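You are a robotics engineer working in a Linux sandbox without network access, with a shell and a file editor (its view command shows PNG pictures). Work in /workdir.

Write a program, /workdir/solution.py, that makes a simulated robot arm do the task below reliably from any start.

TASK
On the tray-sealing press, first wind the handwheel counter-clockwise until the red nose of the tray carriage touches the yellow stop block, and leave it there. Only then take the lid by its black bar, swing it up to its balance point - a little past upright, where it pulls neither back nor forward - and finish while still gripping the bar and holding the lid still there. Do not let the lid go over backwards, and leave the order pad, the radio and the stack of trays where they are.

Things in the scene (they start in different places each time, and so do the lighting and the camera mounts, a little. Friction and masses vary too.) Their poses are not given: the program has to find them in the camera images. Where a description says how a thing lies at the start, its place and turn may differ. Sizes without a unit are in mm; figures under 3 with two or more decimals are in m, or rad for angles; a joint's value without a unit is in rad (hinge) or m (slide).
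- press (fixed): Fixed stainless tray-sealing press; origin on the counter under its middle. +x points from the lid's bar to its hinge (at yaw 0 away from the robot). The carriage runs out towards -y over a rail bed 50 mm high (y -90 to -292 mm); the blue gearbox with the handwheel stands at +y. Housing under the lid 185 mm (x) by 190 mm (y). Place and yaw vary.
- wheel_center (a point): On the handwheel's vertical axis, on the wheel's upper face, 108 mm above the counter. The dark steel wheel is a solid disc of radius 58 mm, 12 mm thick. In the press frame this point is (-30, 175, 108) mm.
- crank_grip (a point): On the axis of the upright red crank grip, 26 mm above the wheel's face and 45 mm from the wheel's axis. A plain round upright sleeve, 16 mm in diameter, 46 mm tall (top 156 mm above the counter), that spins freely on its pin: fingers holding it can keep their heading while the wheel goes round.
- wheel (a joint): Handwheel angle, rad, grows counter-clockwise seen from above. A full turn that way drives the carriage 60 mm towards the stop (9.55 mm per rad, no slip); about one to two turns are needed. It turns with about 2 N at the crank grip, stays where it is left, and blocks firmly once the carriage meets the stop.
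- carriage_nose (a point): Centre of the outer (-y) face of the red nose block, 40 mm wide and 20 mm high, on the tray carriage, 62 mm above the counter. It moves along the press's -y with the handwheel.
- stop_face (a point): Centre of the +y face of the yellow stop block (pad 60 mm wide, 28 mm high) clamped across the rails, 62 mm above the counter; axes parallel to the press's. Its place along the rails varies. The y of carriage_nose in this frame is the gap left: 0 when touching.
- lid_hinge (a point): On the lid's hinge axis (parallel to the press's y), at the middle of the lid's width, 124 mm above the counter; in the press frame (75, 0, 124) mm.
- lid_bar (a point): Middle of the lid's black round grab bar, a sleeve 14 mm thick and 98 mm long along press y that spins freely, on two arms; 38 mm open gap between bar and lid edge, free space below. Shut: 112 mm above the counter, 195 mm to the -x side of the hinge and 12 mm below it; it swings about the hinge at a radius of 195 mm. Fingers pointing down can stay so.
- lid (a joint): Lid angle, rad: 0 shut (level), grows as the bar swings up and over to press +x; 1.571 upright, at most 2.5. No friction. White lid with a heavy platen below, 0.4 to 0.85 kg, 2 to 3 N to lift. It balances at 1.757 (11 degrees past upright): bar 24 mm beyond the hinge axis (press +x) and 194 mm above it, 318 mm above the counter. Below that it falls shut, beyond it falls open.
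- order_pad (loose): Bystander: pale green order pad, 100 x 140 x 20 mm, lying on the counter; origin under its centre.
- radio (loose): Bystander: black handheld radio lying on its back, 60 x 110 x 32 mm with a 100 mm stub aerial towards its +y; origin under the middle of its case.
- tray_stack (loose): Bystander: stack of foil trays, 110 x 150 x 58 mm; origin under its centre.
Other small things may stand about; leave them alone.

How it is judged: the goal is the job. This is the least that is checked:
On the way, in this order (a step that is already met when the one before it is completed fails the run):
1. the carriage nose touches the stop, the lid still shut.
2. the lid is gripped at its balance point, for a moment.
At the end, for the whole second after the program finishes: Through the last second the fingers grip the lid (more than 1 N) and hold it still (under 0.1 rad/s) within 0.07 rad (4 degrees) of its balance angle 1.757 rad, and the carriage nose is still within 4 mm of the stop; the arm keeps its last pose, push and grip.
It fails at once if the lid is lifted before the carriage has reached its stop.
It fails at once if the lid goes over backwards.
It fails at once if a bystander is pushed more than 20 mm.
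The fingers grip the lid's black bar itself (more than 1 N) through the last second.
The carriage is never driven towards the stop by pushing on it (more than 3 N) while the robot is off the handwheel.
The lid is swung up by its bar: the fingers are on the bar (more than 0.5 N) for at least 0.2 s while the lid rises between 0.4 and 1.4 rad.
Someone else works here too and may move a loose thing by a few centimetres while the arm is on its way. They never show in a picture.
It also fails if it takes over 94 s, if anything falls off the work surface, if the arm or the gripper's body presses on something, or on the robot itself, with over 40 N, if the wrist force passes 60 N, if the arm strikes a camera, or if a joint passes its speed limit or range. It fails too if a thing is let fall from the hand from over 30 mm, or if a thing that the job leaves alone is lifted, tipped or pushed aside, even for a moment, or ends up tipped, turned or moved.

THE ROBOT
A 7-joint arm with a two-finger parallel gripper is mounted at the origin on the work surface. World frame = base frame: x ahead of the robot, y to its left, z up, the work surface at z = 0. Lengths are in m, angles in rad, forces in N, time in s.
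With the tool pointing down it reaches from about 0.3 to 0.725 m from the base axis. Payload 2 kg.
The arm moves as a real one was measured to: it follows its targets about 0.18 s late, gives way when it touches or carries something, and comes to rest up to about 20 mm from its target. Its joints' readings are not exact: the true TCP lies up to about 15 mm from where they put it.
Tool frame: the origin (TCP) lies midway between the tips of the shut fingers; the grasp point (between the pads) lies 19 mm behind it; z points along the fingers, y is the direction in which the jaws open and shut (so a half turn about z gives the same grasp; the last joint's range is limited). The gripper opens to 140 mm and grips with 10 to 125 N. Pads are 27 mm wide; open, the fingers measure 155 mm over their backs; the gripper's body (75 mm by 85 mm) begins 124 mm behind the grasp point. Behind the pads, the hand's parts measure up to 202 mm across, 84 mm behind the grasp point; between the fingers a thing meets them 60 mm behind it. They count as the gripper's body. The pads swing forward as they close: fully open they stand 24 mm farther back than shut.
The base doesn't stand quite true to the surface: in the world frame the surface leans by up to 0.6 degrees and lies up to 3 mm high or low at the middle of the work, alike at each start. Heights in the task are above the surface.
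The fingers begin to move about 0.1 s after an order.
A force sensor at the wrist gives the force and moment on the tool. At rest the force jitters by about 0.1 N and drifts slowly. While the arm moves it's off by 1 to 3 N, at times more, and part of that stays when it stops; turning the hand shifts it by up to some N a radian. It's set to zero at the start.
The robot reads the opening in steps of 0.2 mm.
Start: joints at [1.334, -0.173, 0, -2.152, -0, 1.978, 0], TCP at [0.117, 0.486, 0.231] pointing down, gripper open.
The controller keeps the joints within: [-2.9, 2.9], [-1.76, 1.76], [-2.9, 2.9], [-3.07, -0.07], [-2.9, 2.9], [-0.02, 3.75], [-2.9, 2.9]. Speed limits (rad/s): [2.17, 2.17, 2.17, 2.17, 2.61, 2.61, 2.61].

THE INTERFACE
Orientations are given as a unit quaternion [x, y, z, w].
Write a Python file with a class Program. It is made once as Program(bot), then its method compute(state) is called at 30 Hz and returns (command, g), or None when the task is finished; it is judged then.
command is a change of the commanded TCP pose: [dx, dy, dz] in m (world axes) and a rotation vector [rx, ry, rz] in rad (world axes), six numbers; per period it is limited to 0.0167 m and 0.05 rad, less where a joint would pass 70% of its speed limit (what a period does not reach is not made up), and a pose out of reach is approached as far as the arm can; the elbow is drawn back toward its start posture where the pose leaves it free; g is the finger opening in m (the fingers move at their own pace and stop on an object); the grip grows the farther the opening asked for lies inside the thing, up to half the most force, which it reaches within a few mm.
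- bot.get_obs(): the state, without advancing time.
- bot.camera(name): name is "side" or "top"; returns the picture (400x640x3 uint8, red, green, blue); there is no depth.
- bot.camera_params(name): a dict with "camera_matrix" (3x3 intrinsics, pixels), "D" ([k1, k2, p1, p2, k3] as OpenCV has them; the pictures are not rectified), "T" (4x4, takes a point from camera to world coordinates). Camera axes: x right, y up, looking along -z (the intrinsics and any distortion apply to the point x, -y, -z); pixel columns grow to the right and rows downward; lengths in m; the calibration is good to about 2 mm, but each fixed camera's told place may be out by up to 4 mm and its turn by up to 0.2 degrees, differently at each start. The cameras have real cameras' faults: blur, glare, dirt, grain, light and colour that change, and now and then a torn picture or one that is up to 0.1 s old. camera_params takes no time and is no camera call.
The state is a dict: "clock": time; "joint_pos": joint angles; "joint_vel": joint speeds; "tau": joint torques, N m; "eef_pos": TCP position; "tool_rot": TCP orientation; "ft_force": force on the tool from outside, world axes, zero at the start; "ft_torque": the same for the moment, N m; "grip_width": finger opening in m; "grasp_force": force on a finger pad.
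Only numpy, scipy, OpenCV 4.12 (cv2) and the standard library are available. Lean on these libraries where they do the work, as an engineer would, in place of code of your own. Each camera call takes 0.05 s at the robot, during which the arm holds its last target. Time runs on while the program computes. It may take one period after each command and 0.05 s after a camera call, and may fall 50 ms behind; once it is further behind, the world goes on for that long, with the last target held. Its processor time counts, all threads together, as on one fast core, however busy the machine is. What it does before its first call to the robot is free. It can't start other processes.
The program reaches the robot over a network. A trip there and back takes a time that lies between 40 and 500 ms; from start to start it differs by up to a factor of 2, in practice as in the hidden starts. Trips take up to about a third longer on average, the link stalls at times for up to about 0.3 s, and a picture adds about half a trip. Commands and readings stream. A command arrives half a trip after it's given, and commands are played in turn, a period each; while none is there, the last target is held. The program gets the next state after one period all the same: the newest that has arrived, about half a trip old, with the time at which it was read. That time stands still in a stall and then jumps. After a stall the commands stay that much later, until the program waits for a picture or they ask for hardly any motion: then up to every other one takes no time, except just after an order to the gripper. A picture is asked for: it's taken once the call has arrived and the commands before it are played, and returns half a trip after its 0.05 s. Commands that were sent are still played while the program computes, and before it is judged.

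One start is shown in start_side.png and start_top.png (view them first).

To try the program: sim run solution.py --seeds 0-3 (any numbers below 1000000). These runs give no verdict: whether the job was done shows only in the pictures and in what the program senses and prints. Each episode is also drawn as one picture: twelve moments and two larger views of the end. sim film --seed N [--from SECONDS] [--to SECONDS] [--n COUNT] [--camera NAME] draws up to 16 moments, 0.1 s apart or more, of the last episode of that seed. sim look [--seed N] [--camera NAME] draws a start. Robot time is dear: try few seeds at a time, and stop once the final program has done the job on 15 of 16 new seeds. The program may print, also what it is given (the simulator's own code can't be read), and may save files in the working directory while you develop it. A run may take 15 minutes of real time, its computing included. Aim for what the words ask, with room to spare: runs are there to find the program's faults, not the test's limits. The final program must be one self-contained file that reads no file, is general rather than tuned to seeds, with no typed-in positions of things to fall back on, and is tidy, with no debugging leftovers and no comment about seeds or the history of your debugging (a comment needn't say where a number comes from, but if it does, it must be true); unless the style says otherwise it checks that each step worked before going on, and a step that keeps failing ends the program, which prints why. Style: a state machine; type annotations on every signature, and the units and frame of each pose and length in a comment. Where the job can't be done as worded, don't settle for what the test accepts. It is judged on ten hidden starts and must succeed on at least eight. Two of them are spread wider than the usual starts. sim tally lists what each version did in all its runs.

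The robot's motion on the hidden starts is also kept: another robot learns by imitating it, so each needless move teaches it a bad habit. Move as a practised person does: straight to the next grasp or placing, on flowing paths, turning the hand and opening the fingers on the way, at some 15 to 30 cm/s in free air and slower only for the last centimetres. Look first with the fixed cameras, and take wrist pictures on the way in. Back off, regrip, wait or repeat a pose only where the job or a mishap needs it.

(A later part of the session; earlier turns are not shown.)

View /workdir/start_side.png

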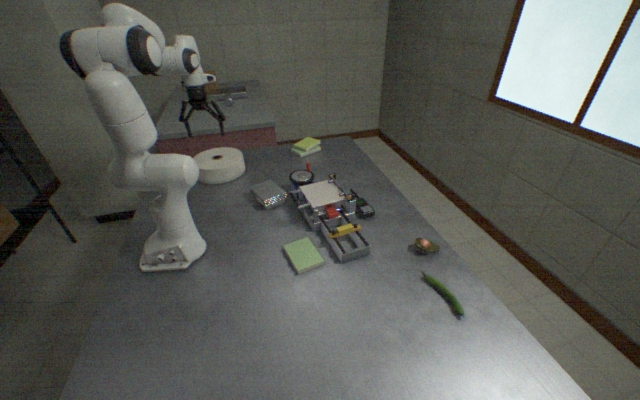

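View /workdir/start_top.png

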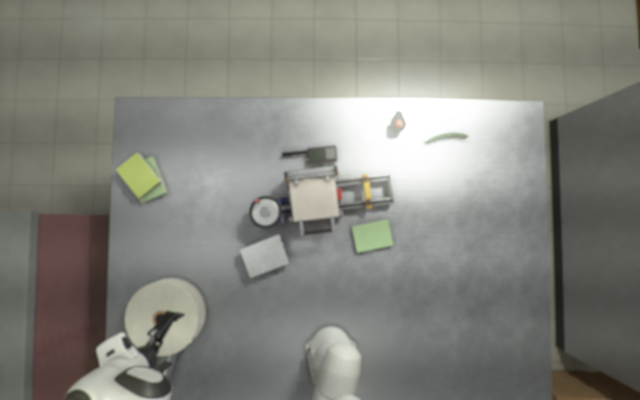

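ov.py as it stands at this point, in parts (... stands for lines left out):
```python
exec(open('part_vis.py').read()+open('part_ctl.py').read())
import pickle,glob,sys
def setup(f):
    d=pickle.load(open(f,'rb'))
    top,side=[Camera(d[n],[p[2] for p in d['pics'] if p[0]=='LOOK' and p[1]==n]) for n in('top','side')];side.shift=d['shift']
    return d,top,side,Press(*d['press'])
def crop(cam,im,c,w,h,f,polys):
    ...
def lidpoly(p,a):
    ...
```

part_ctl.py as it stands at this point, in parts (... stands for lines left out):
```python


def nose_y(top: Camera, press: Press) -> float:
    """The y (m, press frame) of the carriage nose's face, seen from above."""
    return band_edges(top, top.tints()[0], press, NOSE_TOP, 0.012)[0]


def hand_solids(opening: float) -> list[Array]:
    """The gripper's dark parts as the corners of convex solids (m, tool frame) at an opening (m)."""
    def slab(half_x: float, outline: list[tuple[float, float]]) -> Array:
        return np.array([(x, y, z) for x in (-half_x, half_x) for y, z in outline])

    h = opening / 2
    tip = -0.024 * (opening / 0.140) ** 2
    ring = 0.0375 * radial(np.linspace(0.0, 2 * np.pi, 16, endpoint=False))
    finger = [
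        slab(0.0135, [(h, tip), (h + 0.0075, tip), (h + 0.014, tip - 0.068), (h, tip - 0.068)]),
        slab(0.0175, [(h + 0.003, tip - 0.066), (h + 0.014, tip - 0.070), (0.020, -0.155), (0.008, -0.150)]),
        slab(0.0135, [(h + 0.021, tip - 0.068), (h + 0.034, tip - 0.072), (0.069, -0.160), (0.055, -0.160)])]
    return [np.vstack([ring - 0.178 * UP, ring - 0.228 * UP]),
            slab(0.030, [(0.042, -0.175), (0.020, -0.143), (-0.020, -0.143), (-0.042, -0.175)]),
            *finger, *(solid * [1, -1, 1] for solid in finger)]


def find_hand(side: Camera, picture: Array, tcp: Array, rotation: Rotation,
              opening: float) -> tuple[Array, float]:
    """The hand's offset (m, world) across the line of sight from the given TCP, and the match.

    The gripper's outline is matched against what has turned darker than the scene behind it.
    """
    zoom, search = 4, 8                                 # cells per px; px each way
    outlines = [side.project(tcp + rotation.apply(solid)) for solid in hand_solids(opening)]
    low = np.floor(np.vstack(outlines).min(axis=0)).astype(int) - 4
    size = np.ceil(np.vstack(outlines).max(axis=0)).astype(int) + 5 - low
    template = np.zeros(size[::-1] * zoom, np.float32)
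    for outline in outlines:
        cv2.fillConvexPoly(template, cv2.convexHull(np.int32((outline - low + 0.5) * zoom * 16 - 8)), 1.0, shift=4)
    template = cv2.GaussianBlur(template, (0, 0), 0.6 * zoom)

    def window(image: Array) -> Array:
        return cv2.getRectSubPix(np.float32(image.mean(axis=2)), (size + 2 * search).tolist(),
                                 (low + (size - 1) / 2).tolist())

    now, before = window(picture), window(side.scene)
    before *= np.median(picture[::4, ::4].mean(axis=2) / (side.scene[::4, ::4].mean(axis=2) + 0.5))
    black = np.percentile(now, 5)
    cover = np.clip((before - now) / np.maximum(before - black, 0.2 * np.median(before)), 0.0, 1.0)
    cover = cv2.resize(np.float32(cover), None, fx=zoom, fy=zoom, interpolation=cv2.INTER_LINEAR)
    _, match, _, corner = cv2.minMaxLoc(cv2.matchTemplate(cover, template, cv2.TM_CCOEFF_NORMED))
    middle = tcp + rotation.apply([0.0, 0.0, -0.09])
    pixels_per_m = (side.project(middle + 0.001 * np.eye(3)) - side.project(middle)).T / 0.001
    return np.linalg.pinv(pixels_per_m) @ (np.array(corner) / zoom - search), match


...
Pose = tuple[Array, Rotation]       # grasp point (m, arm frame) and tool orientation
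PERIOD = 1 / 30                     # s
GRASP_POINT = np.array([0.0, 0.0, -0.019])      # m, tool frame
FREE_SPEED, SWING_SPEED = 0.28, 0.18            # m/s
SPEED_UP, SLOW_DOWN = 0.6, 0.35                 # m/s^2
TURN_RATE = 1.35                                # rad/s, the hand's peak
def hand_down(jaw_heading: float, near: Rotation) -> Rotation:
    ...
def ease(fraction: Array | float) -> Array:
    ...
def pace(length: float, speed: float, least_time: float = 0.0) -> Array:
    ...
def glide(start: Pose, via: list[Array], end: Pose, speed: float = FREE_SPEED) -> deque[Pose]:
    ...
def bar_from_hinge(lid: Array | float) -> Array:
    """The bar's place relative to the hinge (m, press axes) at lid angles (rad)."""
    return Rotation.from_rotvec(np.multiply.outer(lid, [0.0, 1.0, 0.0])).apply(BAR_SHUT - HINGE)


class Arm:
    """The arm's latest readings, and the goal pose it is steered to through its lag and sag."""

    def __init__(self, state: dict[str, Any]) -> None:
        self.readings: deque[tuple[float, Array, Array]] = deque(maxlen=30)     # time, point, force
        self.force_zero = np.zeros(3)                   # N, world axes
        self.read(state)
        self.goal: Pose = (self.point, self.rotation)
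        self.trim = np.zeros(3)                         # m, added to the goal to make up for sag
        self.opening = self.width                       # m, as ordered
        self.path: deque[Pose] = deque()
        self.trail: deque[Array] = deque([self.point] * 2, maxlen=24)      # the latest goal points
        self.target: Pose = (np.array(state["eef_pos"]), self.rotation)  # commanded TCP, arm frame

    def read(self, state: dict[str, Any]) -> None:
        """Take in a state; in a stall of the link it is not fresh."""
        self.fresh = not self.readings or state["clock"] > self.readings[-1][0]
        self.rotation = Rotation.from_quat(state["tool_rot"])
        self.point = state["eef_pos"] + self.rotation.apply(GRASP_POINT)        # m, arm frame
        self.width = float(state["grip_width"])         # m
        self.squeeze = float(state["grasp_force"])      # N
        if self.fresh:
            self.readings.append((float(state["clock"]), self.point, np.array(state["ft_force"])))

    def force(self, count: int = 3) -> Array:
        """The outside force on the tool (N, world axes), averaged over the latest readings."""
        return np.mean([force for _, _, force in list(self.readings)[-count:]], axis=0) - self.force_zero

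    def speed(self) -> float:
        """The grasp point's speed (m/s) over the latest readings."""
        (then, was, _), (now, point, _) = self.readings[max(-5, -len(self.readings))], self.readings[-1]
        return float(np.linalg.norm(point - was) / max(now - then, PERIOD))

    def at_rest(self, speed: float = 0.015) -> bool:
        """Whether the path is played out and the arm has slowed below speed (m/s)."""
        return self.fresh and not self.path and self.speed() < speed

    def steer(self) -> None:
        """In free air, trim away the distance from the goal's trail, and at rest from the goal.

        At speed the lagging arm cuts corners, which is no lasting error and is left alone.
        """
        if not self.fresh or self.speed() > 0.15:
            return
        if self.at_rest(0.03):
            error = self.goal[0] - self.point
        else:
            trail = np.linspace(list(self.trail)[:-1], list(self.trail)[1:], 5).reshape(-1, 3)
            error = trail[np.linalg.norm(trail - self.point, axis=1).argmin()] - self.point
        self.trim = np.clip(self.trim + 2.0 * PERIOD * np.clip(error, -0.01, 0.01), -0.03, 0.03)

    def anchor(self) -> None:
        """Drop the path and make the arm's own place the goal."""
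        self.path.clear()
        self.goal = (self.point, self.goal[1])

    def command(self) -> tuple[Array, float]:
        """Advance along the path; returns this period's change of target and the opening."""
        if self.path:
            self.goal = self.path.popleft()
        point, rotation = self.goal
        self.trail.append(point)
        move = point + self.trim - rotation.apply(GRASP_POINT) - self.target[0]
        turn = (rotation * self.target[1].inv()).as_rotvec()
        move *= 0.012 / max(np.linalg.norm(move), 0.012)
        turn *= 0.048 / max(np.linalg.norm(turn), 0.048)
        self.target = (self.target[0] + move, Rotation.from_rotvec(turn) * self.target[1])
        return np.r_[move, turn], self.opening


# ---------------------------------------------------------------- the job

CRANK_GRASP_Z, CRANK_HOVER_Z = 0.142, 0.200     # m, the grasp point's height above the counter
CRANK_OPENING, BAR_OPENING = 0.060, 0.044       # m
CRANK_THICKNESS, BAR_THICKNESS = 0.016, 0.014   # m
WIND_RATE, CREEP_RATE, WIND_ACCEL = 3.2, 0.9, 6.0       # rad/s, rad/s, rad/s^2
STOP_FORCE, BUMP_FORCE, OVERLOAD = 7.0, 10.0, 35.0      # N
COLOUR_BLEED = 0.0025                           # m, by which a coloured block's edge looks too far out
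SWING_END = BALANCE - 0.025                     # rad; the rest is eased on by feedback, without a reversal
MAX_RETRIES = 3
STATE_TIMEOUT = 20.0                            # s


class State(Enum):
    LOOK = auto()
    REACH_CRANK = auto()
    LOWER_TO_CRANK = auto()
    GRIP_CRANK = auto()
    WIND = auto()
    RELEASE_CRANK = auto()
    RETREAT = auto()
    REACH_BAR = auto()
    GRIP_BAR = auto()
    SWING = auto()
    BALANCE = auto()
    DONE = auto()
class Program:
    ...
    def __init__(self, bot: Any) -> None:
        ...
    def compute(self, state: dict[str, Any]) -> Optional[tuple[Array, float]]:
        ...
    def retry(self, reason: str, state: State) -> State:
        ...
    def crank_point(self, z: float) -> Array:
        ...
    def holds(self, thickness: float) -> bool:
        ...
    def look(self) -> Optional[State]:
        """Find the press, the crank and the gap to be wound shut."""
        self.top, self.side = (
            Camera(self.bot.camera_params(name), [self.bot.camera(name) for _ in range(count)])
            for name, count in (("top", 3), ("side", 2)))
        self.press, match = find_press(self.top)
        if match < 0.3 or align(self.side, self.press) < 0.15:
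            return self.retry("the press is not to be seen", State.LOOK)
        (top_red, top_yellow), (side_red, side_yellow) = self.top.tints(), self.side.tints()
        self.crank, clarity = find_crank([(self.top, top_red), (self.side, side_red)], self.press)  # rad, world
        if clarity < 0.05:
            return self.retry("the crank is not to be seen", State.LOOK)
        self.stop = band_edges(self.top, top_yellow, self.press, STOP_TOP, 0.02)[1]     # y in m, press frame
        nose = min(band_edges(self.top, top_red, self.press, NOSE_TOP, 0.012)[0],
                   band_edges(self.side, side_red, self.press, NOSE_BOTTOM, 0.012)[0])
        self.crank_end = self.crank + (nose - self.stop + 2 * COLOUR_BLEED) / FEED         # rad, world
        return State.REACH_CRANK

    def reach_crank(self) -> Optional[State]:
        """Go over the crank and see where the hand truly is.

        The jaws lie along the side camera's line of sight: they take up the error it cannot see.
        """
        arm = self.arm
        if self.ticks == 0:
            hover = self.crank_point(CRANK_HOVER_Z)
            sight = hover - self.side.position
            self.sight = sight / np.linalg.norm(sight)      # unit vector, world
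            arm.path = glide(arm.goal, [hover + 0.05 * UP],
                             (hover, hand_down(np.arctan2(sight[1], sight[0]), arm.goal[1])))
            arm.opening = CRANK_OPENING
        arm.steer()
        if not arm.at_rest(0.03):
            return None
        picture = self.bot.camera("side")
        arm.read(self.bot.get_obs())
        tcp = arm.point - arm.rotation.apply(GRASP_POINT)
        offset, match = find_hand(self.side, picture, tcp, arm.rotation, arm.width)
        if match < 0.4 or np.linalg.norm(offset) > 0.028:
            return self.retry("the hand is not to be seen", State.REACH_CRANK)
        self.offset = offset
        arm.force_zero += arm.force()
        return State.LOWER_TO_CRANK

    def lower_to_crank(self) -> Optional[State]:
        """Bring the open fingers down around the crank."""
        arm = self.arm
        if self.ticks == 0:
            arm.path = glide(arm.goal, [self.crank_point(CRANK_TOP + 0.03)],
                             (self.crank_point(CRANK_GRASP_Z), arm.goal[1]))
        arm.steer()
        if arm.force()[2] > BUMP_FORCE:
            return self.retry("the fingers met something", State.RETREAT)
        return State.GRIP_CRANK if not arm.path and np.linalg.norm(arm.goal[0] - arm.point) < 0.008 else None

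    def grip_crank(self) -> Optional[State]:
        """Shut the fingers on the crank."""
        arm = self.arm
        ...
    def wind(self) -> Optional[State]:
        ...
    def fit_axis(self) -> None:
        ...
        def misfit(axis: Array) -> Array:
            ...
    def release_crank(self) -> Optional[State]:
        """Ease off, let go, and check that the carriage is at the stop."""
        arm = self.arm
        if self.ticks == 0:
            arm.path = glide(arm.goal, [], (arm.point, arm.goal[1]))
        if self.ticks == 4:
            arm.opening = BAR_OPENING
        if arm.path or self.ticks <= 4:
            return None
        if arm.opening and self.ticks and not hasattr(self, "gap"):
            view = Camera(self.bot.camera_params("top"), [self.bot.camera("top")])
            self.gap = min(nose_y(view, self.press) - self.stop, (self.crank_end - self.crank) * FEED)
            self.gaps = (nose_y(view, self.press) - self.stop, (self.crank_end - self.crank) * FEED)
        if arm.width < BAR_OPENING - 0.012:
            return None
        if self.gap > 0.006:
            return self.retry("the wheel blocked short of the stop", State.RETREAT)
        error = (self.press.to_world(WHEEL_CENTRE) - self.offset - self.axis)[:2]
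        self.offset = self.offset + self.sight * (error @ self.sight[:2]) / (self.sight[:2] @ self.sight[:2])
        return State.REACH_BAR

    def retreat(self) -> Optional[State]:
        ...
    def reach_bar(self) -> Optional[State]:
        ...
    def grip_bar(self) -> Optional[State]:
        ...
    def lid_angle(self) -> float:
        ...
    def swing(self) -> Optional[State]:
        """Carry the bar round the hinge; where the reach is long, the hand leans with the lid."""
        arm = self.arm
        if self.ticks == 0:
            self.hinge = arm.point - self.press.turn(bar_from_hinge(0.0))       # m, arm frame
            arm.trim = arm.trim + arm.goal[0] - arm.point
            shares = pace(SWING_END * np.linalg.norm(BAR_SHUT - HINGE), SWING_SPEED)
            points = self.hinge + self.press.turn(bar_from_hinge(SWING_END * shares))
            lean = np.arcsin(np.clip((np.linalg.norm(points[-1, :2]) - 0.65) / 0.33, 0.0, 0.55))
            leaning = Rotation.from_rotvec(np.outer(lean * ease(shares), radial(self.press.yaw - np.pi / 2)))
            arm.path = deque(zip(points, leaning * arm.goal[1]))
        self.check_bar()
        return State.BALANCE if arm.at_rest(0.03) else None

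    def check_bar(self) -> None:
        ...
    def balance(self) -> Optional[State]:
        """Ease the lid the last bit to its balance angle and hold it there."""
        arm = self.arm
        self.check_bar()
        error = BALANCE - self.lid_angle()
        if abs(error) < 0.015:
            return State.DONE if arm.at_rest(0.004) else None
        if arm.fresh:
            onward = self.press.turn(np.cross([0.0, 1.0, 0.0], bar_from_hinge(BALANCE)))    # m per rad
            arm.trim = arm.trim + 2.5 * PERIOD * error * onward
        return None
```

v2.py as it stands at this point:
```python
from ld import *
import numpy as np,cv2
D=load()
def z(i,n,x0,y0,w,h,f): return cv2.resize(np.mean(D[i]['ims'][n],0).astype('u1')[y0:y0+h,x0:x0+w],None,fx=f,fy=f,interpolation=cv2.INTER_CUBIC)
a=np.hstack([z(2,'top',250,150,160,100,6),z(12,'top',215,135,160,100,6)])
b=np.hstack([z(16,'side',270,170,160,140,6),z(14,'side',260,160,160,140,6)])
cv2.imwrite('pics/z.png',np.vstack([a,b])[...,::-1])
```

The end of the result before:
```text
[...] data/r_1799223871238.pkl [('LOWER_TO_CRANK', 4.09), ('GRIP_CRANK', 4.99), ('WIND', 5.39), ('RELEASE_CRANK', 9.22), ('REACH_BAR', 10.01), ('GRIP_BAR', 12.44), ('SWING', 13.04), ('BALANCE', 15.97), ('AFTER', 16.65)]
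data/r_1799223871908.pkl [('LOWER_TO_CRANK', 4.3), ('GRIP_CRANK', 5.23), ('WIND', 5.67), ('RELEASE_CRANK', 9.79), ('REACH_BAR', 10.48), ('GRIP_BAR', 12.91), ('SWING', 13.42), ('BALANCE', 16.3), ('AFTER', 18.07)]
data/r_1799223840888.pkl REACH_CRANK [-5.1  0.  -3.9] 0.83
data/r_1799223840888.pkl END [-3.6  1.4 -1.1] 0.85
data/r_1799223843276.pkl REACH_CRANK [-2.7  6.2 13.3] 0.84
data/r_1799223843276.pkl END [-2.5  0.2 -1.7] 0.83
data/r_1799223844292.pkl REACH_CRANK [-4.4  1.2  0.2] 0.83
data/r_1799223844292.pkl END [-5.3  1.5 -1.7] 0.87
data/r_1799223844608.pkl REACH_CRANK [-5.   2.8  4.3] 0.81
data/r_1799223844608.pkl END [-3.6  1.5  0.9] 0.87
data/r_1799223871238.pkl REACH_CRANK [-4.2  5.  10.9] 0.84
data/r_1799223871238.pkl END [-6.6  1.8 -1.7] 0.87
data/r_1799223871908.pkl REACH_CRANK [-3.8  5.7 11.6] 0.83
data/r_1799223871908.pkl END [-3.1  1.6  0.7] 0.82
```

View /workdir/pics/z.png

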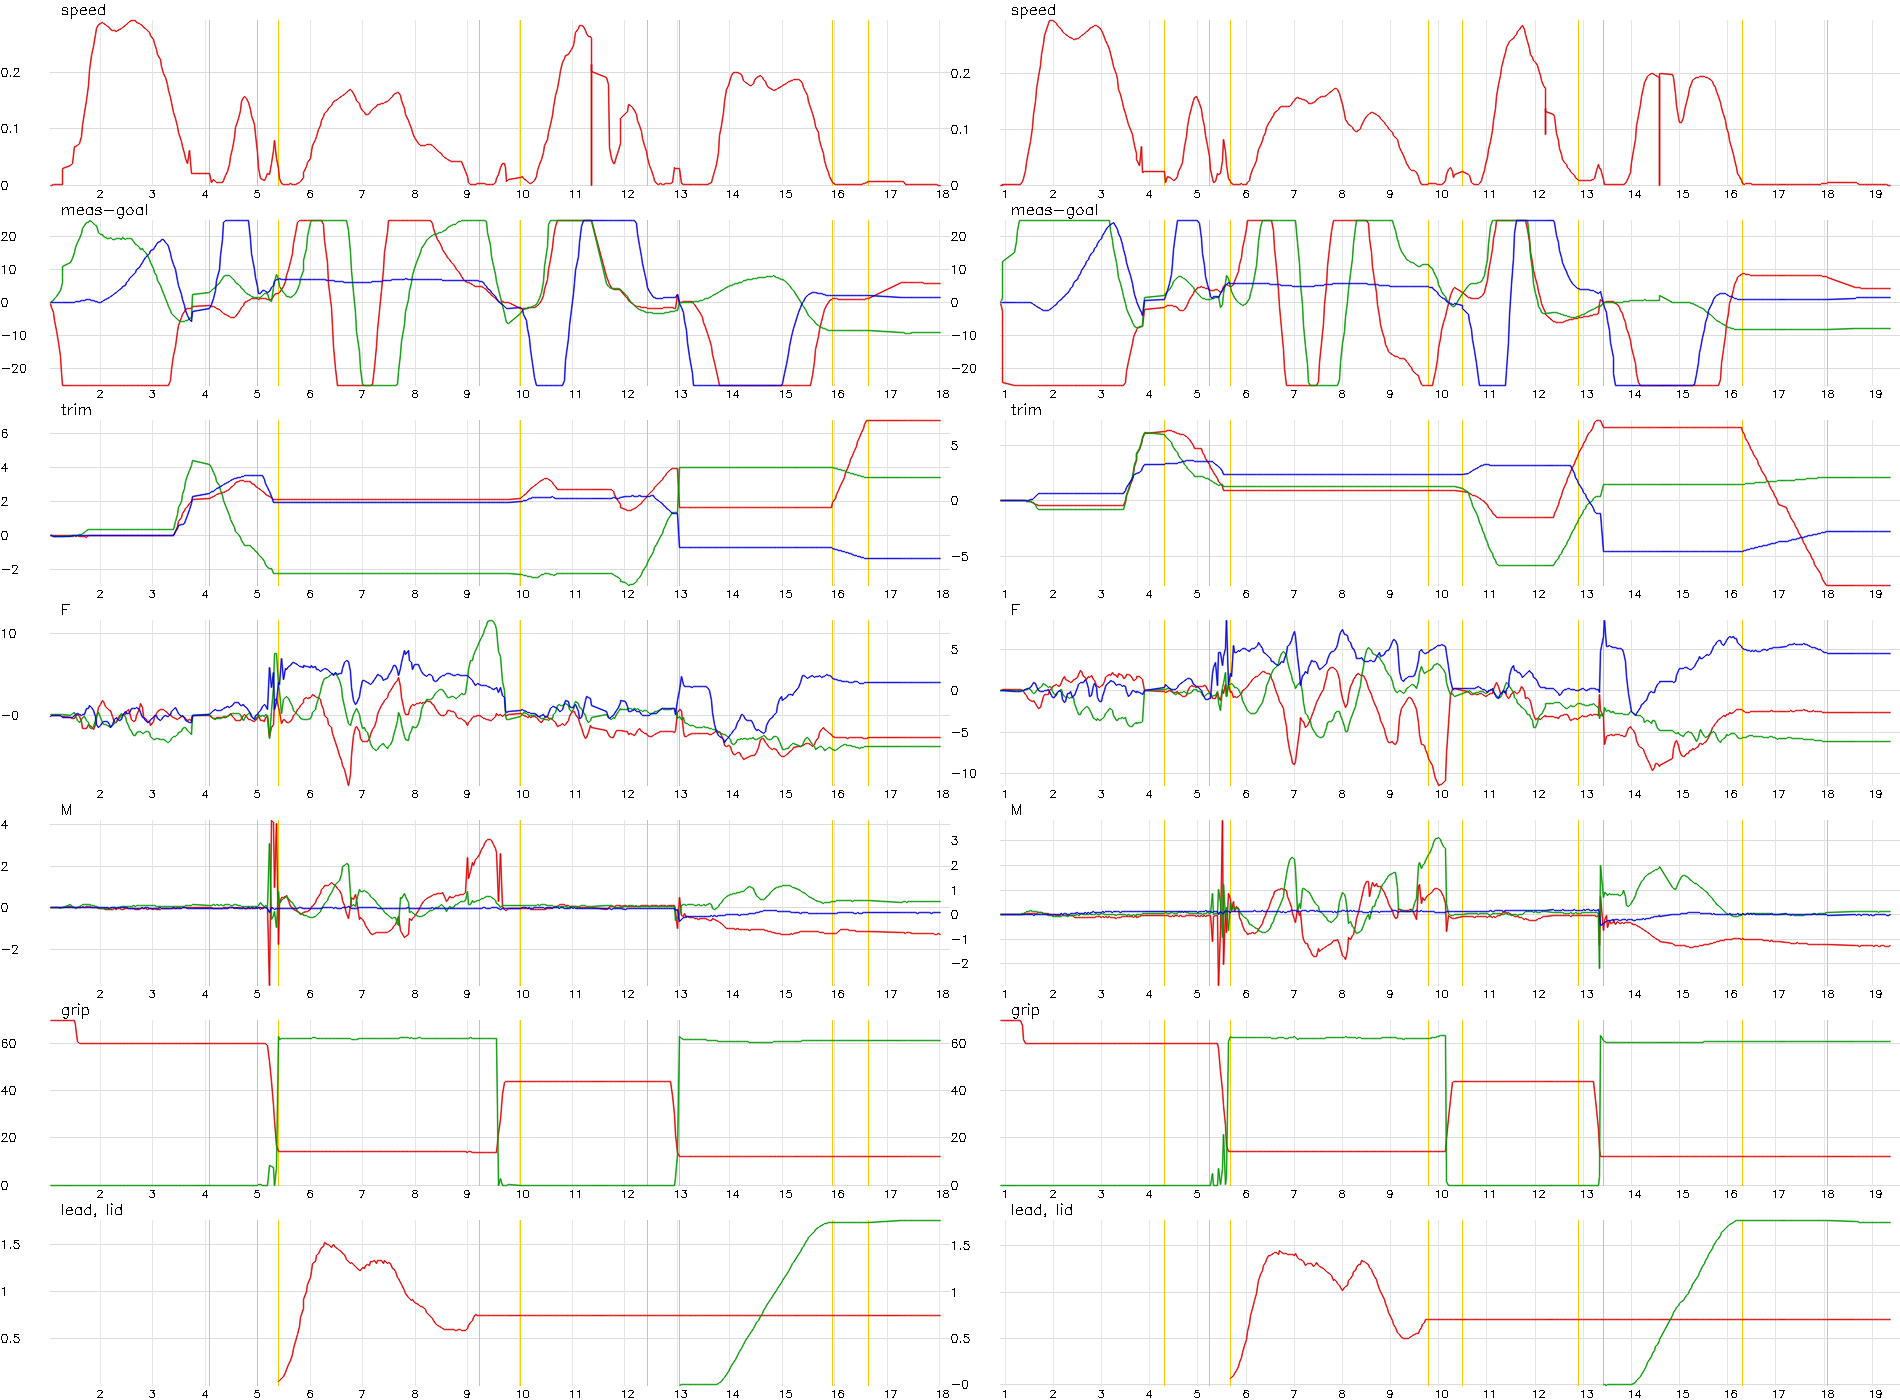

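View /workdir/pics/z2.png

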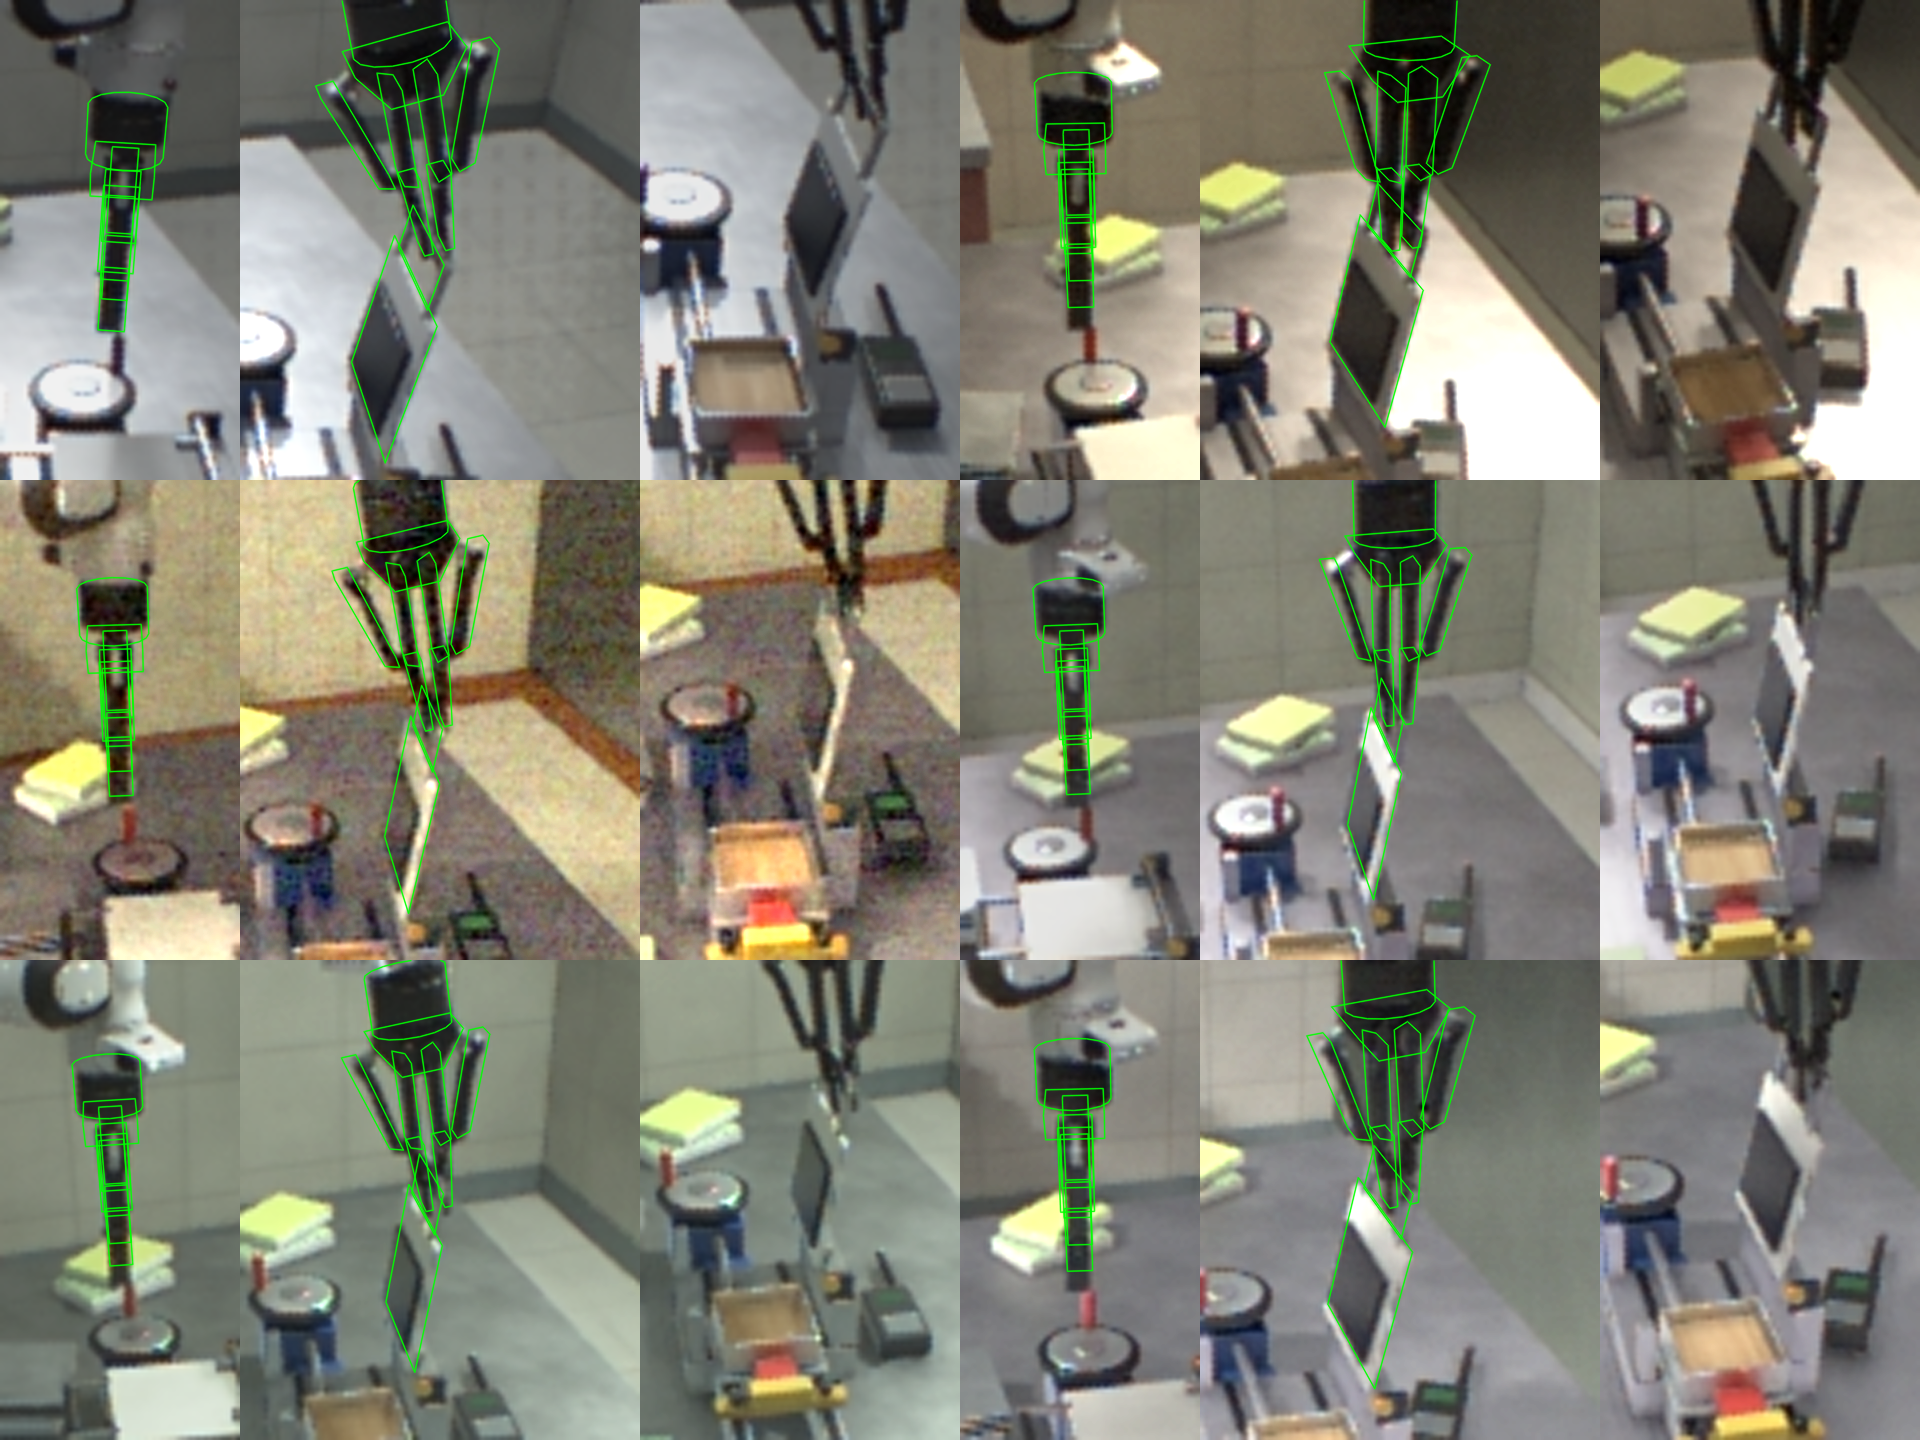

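```bash
cd /workdir; python3 - <<'E'
s=open('part_ctl.py').read()
def rep(a,b):
    global s
    assert s.count(a)==1,a
    s=s.replace(a,b)
rep('''    The gripper's outline is matched against what has turned darker than the scene behind it.
''','''    The gripper's outline is matched against what has turned darker than the scene behind it.
    The top of its body is left out, since the wrist hides or shades it.
''')
rep('''    size = np.ceil(''','''    low[1] = side.project(tcp + rotation.apply([0.0, 0.0, -0.2]))[1]
    size = np.ceil(''')
rep("ring - 0.228 * UP","ring - 0.240 * UP")
open('part_ctl.py','w').write(s)
E
cat > pol.py <<'E'
from ov import *
fs=sorted(glob.glob('data/r_*'))[int(sys.argv[1]):];T=[];H=[]
for f in fs:
    d,top,side,p=setup(f)
    st,n,im,o=[q for q in d['pics'] if q[0]=='REACH_CRANK' and q[1]=='side'][-1]
    R=Rotation.from_quat(o['tool_rot']);off,m=find_hand(side,im,o['eef_pos'],R,o['grip_width']);print(f[-9:-4],(off*1e3).round(1),round(m,2))
    H.append(crop(side,im,o['eef_pos']+[0,0,.08],40,100,6,[(o['eef_pos']+off+R.apply(s),1) for s in hand_solids(o['grip_width'])[:3]]))
    st,n,im,o=[q for q in d['pics'] if q[0]=='END' and q[1]=='side'][-1]
    c=p.to_world(HINGE+bar_from_hinge(BALANCE)*.72+[0,-.03,0]);w,h,z=30,60,8
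    t=crop(side,im,c,w,h,z,[]);x0,y0=np.round(side.project(c)).astype(int)-[w//2,h//2]
    for da,col in((-.07,(255,0,0)),(0,(0,255,0)),(.07,(255,0,0))):
        Rr=Rotation.from_rotvec([0,BALANCE+da,0])
        for P in list(np.linspace([-.12,-.055,.112],[-.085,-.055,.112],4))+list(np.linspace([-.075,-.08,.112],[.02,-.08,.112],6)):
            u=((side.project(p.to_world(Rr.apply(P-HINGE)+HINGE))-[x0,y0]+.5)*z-.5);cv2.circle(t,tuple(np.int32(u*16)),24,col,-1,cv2.LINE_AA,4)
    cv2.putText(t,f[-9:-4],(5,20),0,.6,(0,255,255));T.append(t)
while len(T)%8:T.append(T[0]*0);H.append(H[0]*0)
cv2.imwrite('pics/z.png',np.vstack([np.hstack(X[i:i+8]) for X in (T,H) for i in range(0,len(T),8)])[...,::-1])
E
python3 pol.py 0
```

View /workdir/pics/z.png

```text
07441 [-1.2 10.7 23.1] 0.87
09843 [-4.3 11.1 24.1] 0.84
40888 [ 0.  10.9 22.5] 0.86
43276 [-1.  13.1 30.3] 0.88
44292 [-1.1 12.1 29.9] 0.87
44608 [-2.8  9.5 21.7] 0.84
71238 [-3.3 13.3 33.4] 0.87
71908 [-2.3 10.6 24.1] 0.86
```

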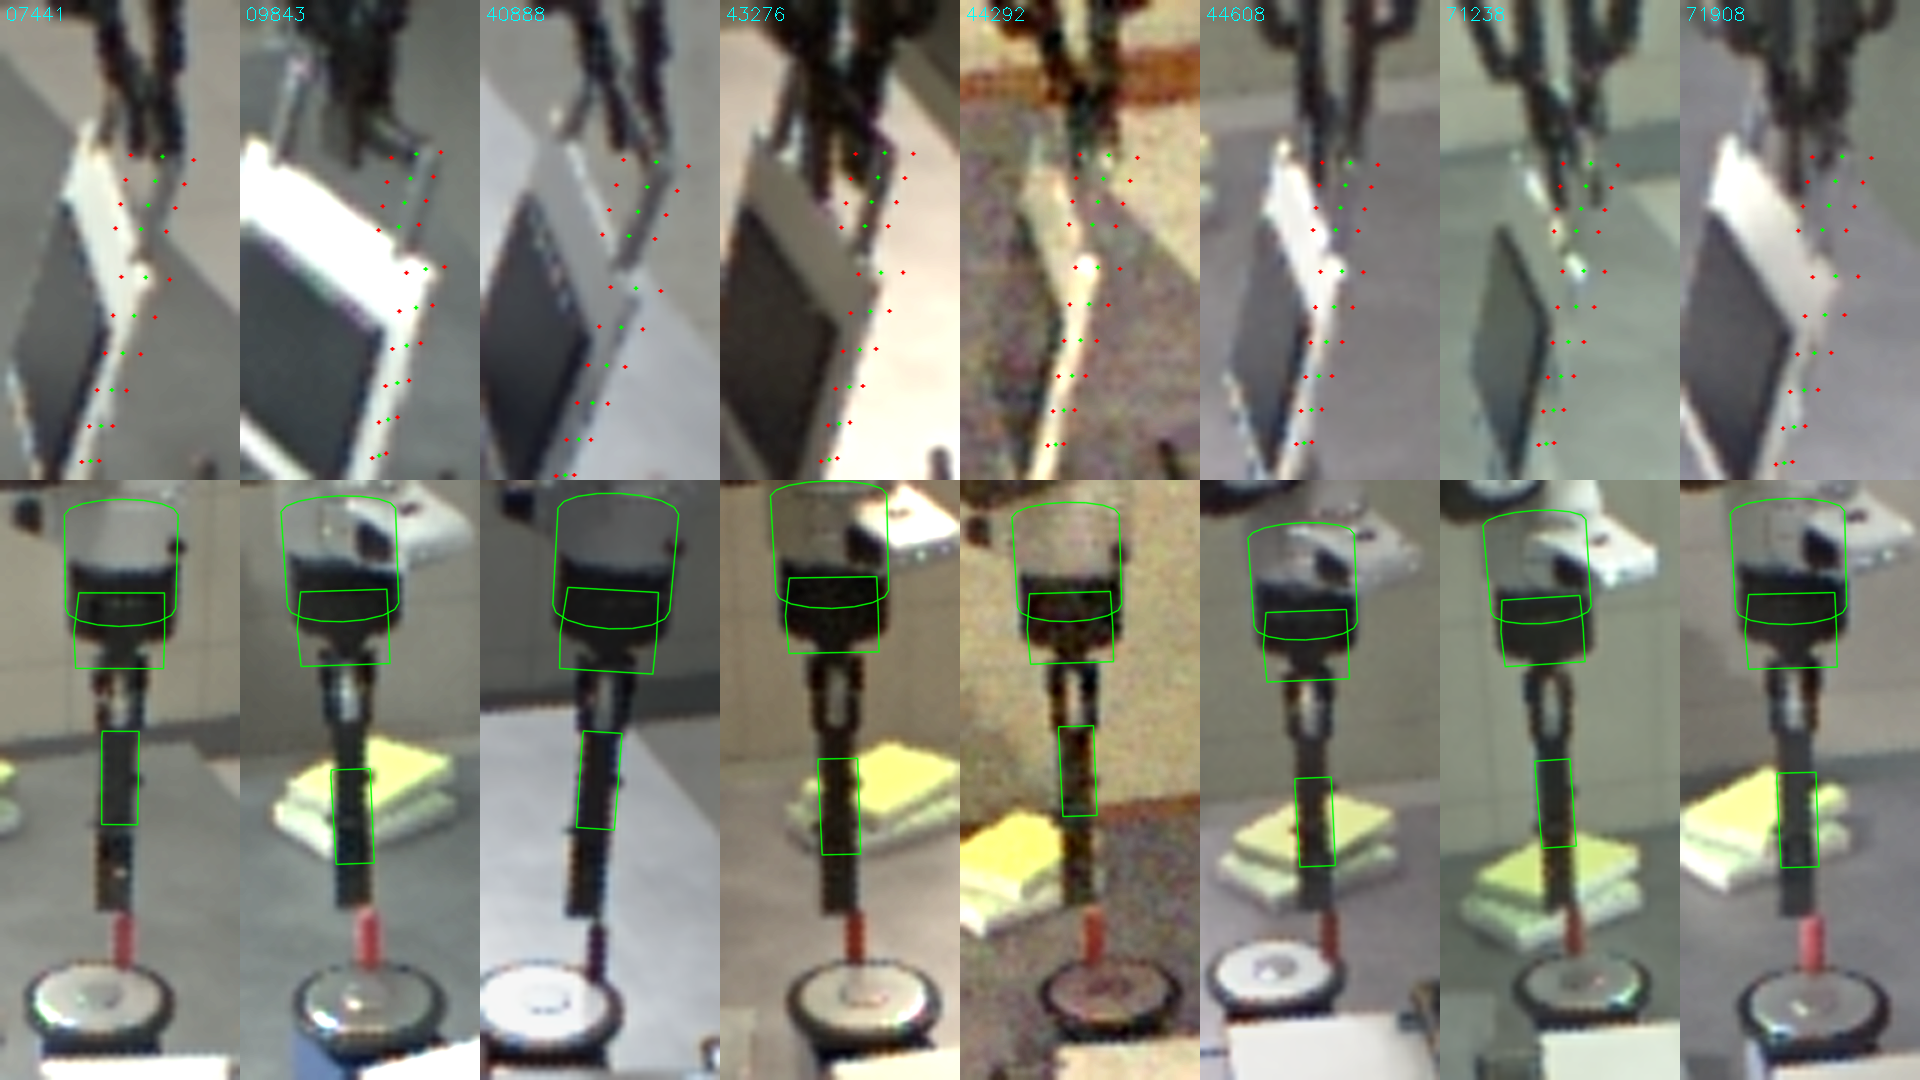

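```bash
cd /workdir; cat > t3.py <<'E'
from ov import *
T=[]
for f in sorted(glob.glob('data/r_*')):
    d,top,side,p=setup(f)
    st,n,im,o=[q for q in d['pics'] if q[0]=='REACH_CRANK' and q[1]=='side'][-1]
    R=Rotation.from_quat(o['tool_rot'])
    X,Z=np.meshgrid(np.arange(-.06,.06,.0005),np.arange(-.27,.05,.0005));G=np.stack([X*np.sign(R.apply([1,0,0])[0]),0*X,Z],-1)
    uv=side.project(o['eef_pos']+R.apply(G.reshape(-1,3))).reshape(*X.shape,2).astype('f4')
    m=cv2.remap(im,uv[...,0],uv[...,1],cv2.INTER_CUBIC);m=np.clip(m*(130/m.mean()),0,255).astype('u1')
    t=np.zeros(X.shape,'u1')
    for s in hand_solids(o['grip_width']):
        P=o['eef_pos']+R.apply(s);c=R.inv().apply(side.position-o['eef_pos']);q=s+(c-s)*(-s[:,1]/(c[1]-s[:,1]))[:,None]
        cv2.fillConvexPoly(t,cv2.convexHull(np.int32(np.c_[(q[:,0]*np.sign(R.apply([1,0,0])[0])+.06)/.0005,(q[:,2]+.27)/.0005])),255)
    cv2.drawContours(m,cv2.findContours(t,cv2.RETR_LIST,cv2.CHAIN_APPROX_NONE)[0],-1,(255,255,0))
    for z in range(-260,50,20):v=int((z+270)/.5);m[v,::8]=(0,255,0);cv2.putText(m,str(z),(0,v),0,.4,(255,0,0))
    T.append(m)
cv2.imwrite('pics/z.png',np.hstack(T[-8:])[...,::-1])
E
python3 t3.py
```

View /workdir/pics/z.png

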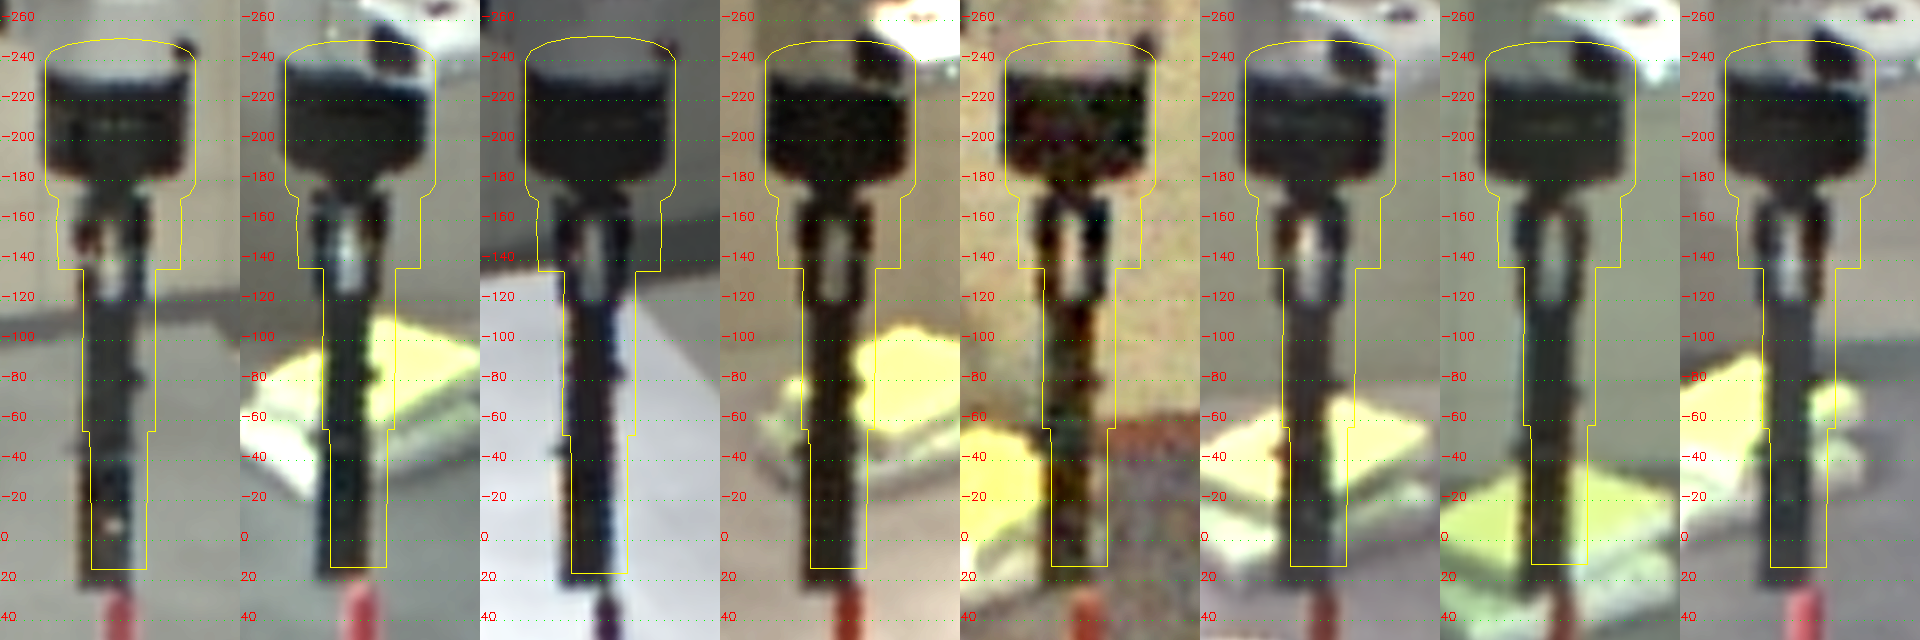

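```bash
cd /workdir; python3 - <<'E'
s=open('part_ctl.py').read()
def rep(a,b):
    global s
    assert s.count(a)==1,a
    s=s.replace(a,b)
a=s.index("    finger = [");b=s.index("            *finger,")
s=s[:a]+'''    finger = [
        slab(0.0135, [(h, tip), (h + 0.0075, tip), (h + 0.014, tip - 0.068), (h, tip - 0.068)]),
        slab(0.0135, [(h + 0.003, tip - 0.066), (h + 0.014, tip - 0.070), (0.020, -0.160), (0.008, -0.155)]),
        slab(0.0135, [(h + 0.021, tip - 0.068), (h + 0.034, tip - 0.072), (0.069, -0.165), (0.055, -0.165)])]
    return [np.vstack([ring - 0.197 * UP, ring - 0.250 * UP]),
            slab(0.018, [(0.040, -0.197), (0.040, -0.175), (0.020, -0.143),
                         (-0.020, -0.143), (-0.040, -0.175), (-0.040, -0.197)]),
'''+s[b:]
rep("[0.0, 0.0, -0.2]))[1]","[0.0, 0.0, -0.21]))[1]")
rep("0.142, 0.200","0.142, 0.208")
rep("0.060, 0.044 ","0.060, 0.050 ")
rep('''            arm.path = glide(arm.goal, [hover + 0.05 * UP],
                             (hover, hand_down(np.arctan2(sight[1], sight[0]), arm.goal[1])))
''','''            wrist_centred = Rotation.from_euler("xz", [np.pi, np.arctan2(hover[1], hover[0])])
            arm.path = glide(arm.goal, [hover + 0.04 * UP],
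                             (hover, hand_down(np.arctan2(sight[1], sight[0]), wrist_centred)))
''')
a=s.index("        if self.ticks == 0:\n            arm.path = glide(arm.goal, [], (arm.point");b=s.index("        if self.gap > 0.006")
s=s[:a]+'''        if self.ticks == 0:
            arm.anchor()
        elif self.ticks == 4:
            arm.opening = BAR_OPENING
        elif self.ticks == 5:
            view = Camera(self.bot.camera_params("top"), [self.bot.camera("top")])
            seen = band_edges(view, view.tints()[0], self.press, NOSE_TOP, 0.012)[0] - self.stop
            self.gap = min(seen, (self.crank_end - self.crank) * FEED)      # m
            self.gaps = (seen, (self.crank_end - self.crank) * FEED)
        if self.ticks < 5 or arm.width < BAR_OPENING - 0.015:
            return None
'''+s[b:]
a=s.index("def nose_y");b=s.index("def hand_solids");s=s[:a]+s[b:]
rep("            arm.trim = arm.trim + arm.goal[0] - arm.point\n","")
rep('''            arm.path = deque(zip(points, leaning * arm.goal[1]))
''','''            strain = arm.goal[0] + arm.trim - arm.point     # m; it is let out along the way
            arm.path = deque(zip(points + np.outer(1 - shares, strain), leaning * arm.goal[1]))
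            arm.trim = np.zeros(3)
''')
rep("BALANCE - 0.025 ","BALANCE - 0.015 ")
a=s.index("        if abs(error) < 0.015")
s=s[:a]+'''        if self.ticks == 0 or abs(error) > BALANCE_TOLERANCE or not arm.at_rest(0.004):
            self.steady = 0                 # periods for which the lid has stood still at its balance
        else:
            self.steady += 1
        if arm.fresh and abs(error) > BALANCE_TOLERANCE:
            onward = self.press.turn(np.cross([0.0, 1.0, 0.0], bar_from_hinge(BALANCE)))    # m per rad
            arm.trim = arm.trim + 2.0 * PERIOD * np.clip(error, -0.05, 0.05) * onward
        return State.DONE if self.steady * PERIOD > 0.4 else None
'''
rep("MAX_RETRIES = 3","BALANCE_TOLERANCE = 0.018                       # rad\nMAX_RETRIES = 3")
rep("self.steady = 0 ","self.steady = 0 ")
open('part_ctl.py','w').write(s)
E
python3 pol.py 0
```

View /workdir/pics/z.png

```text
07441 [-5.9 -1.  -6.7] 0.94
09843 [-6.6  0.1 -2.7] 0.92
40888 [-5.1 -0.4 -4.8] 0.95
43276 [-3.9 -2.5 -7.5] 0.95
44292 [-5.3 -1.  -6. ] 0.94
44608 [-5.3 -1.8 -7. ] 0.92
71238 [-5.9 -2.2 -9.4] 0.95
71908 [-4.9 -1.6 -6.6] 0.92
```

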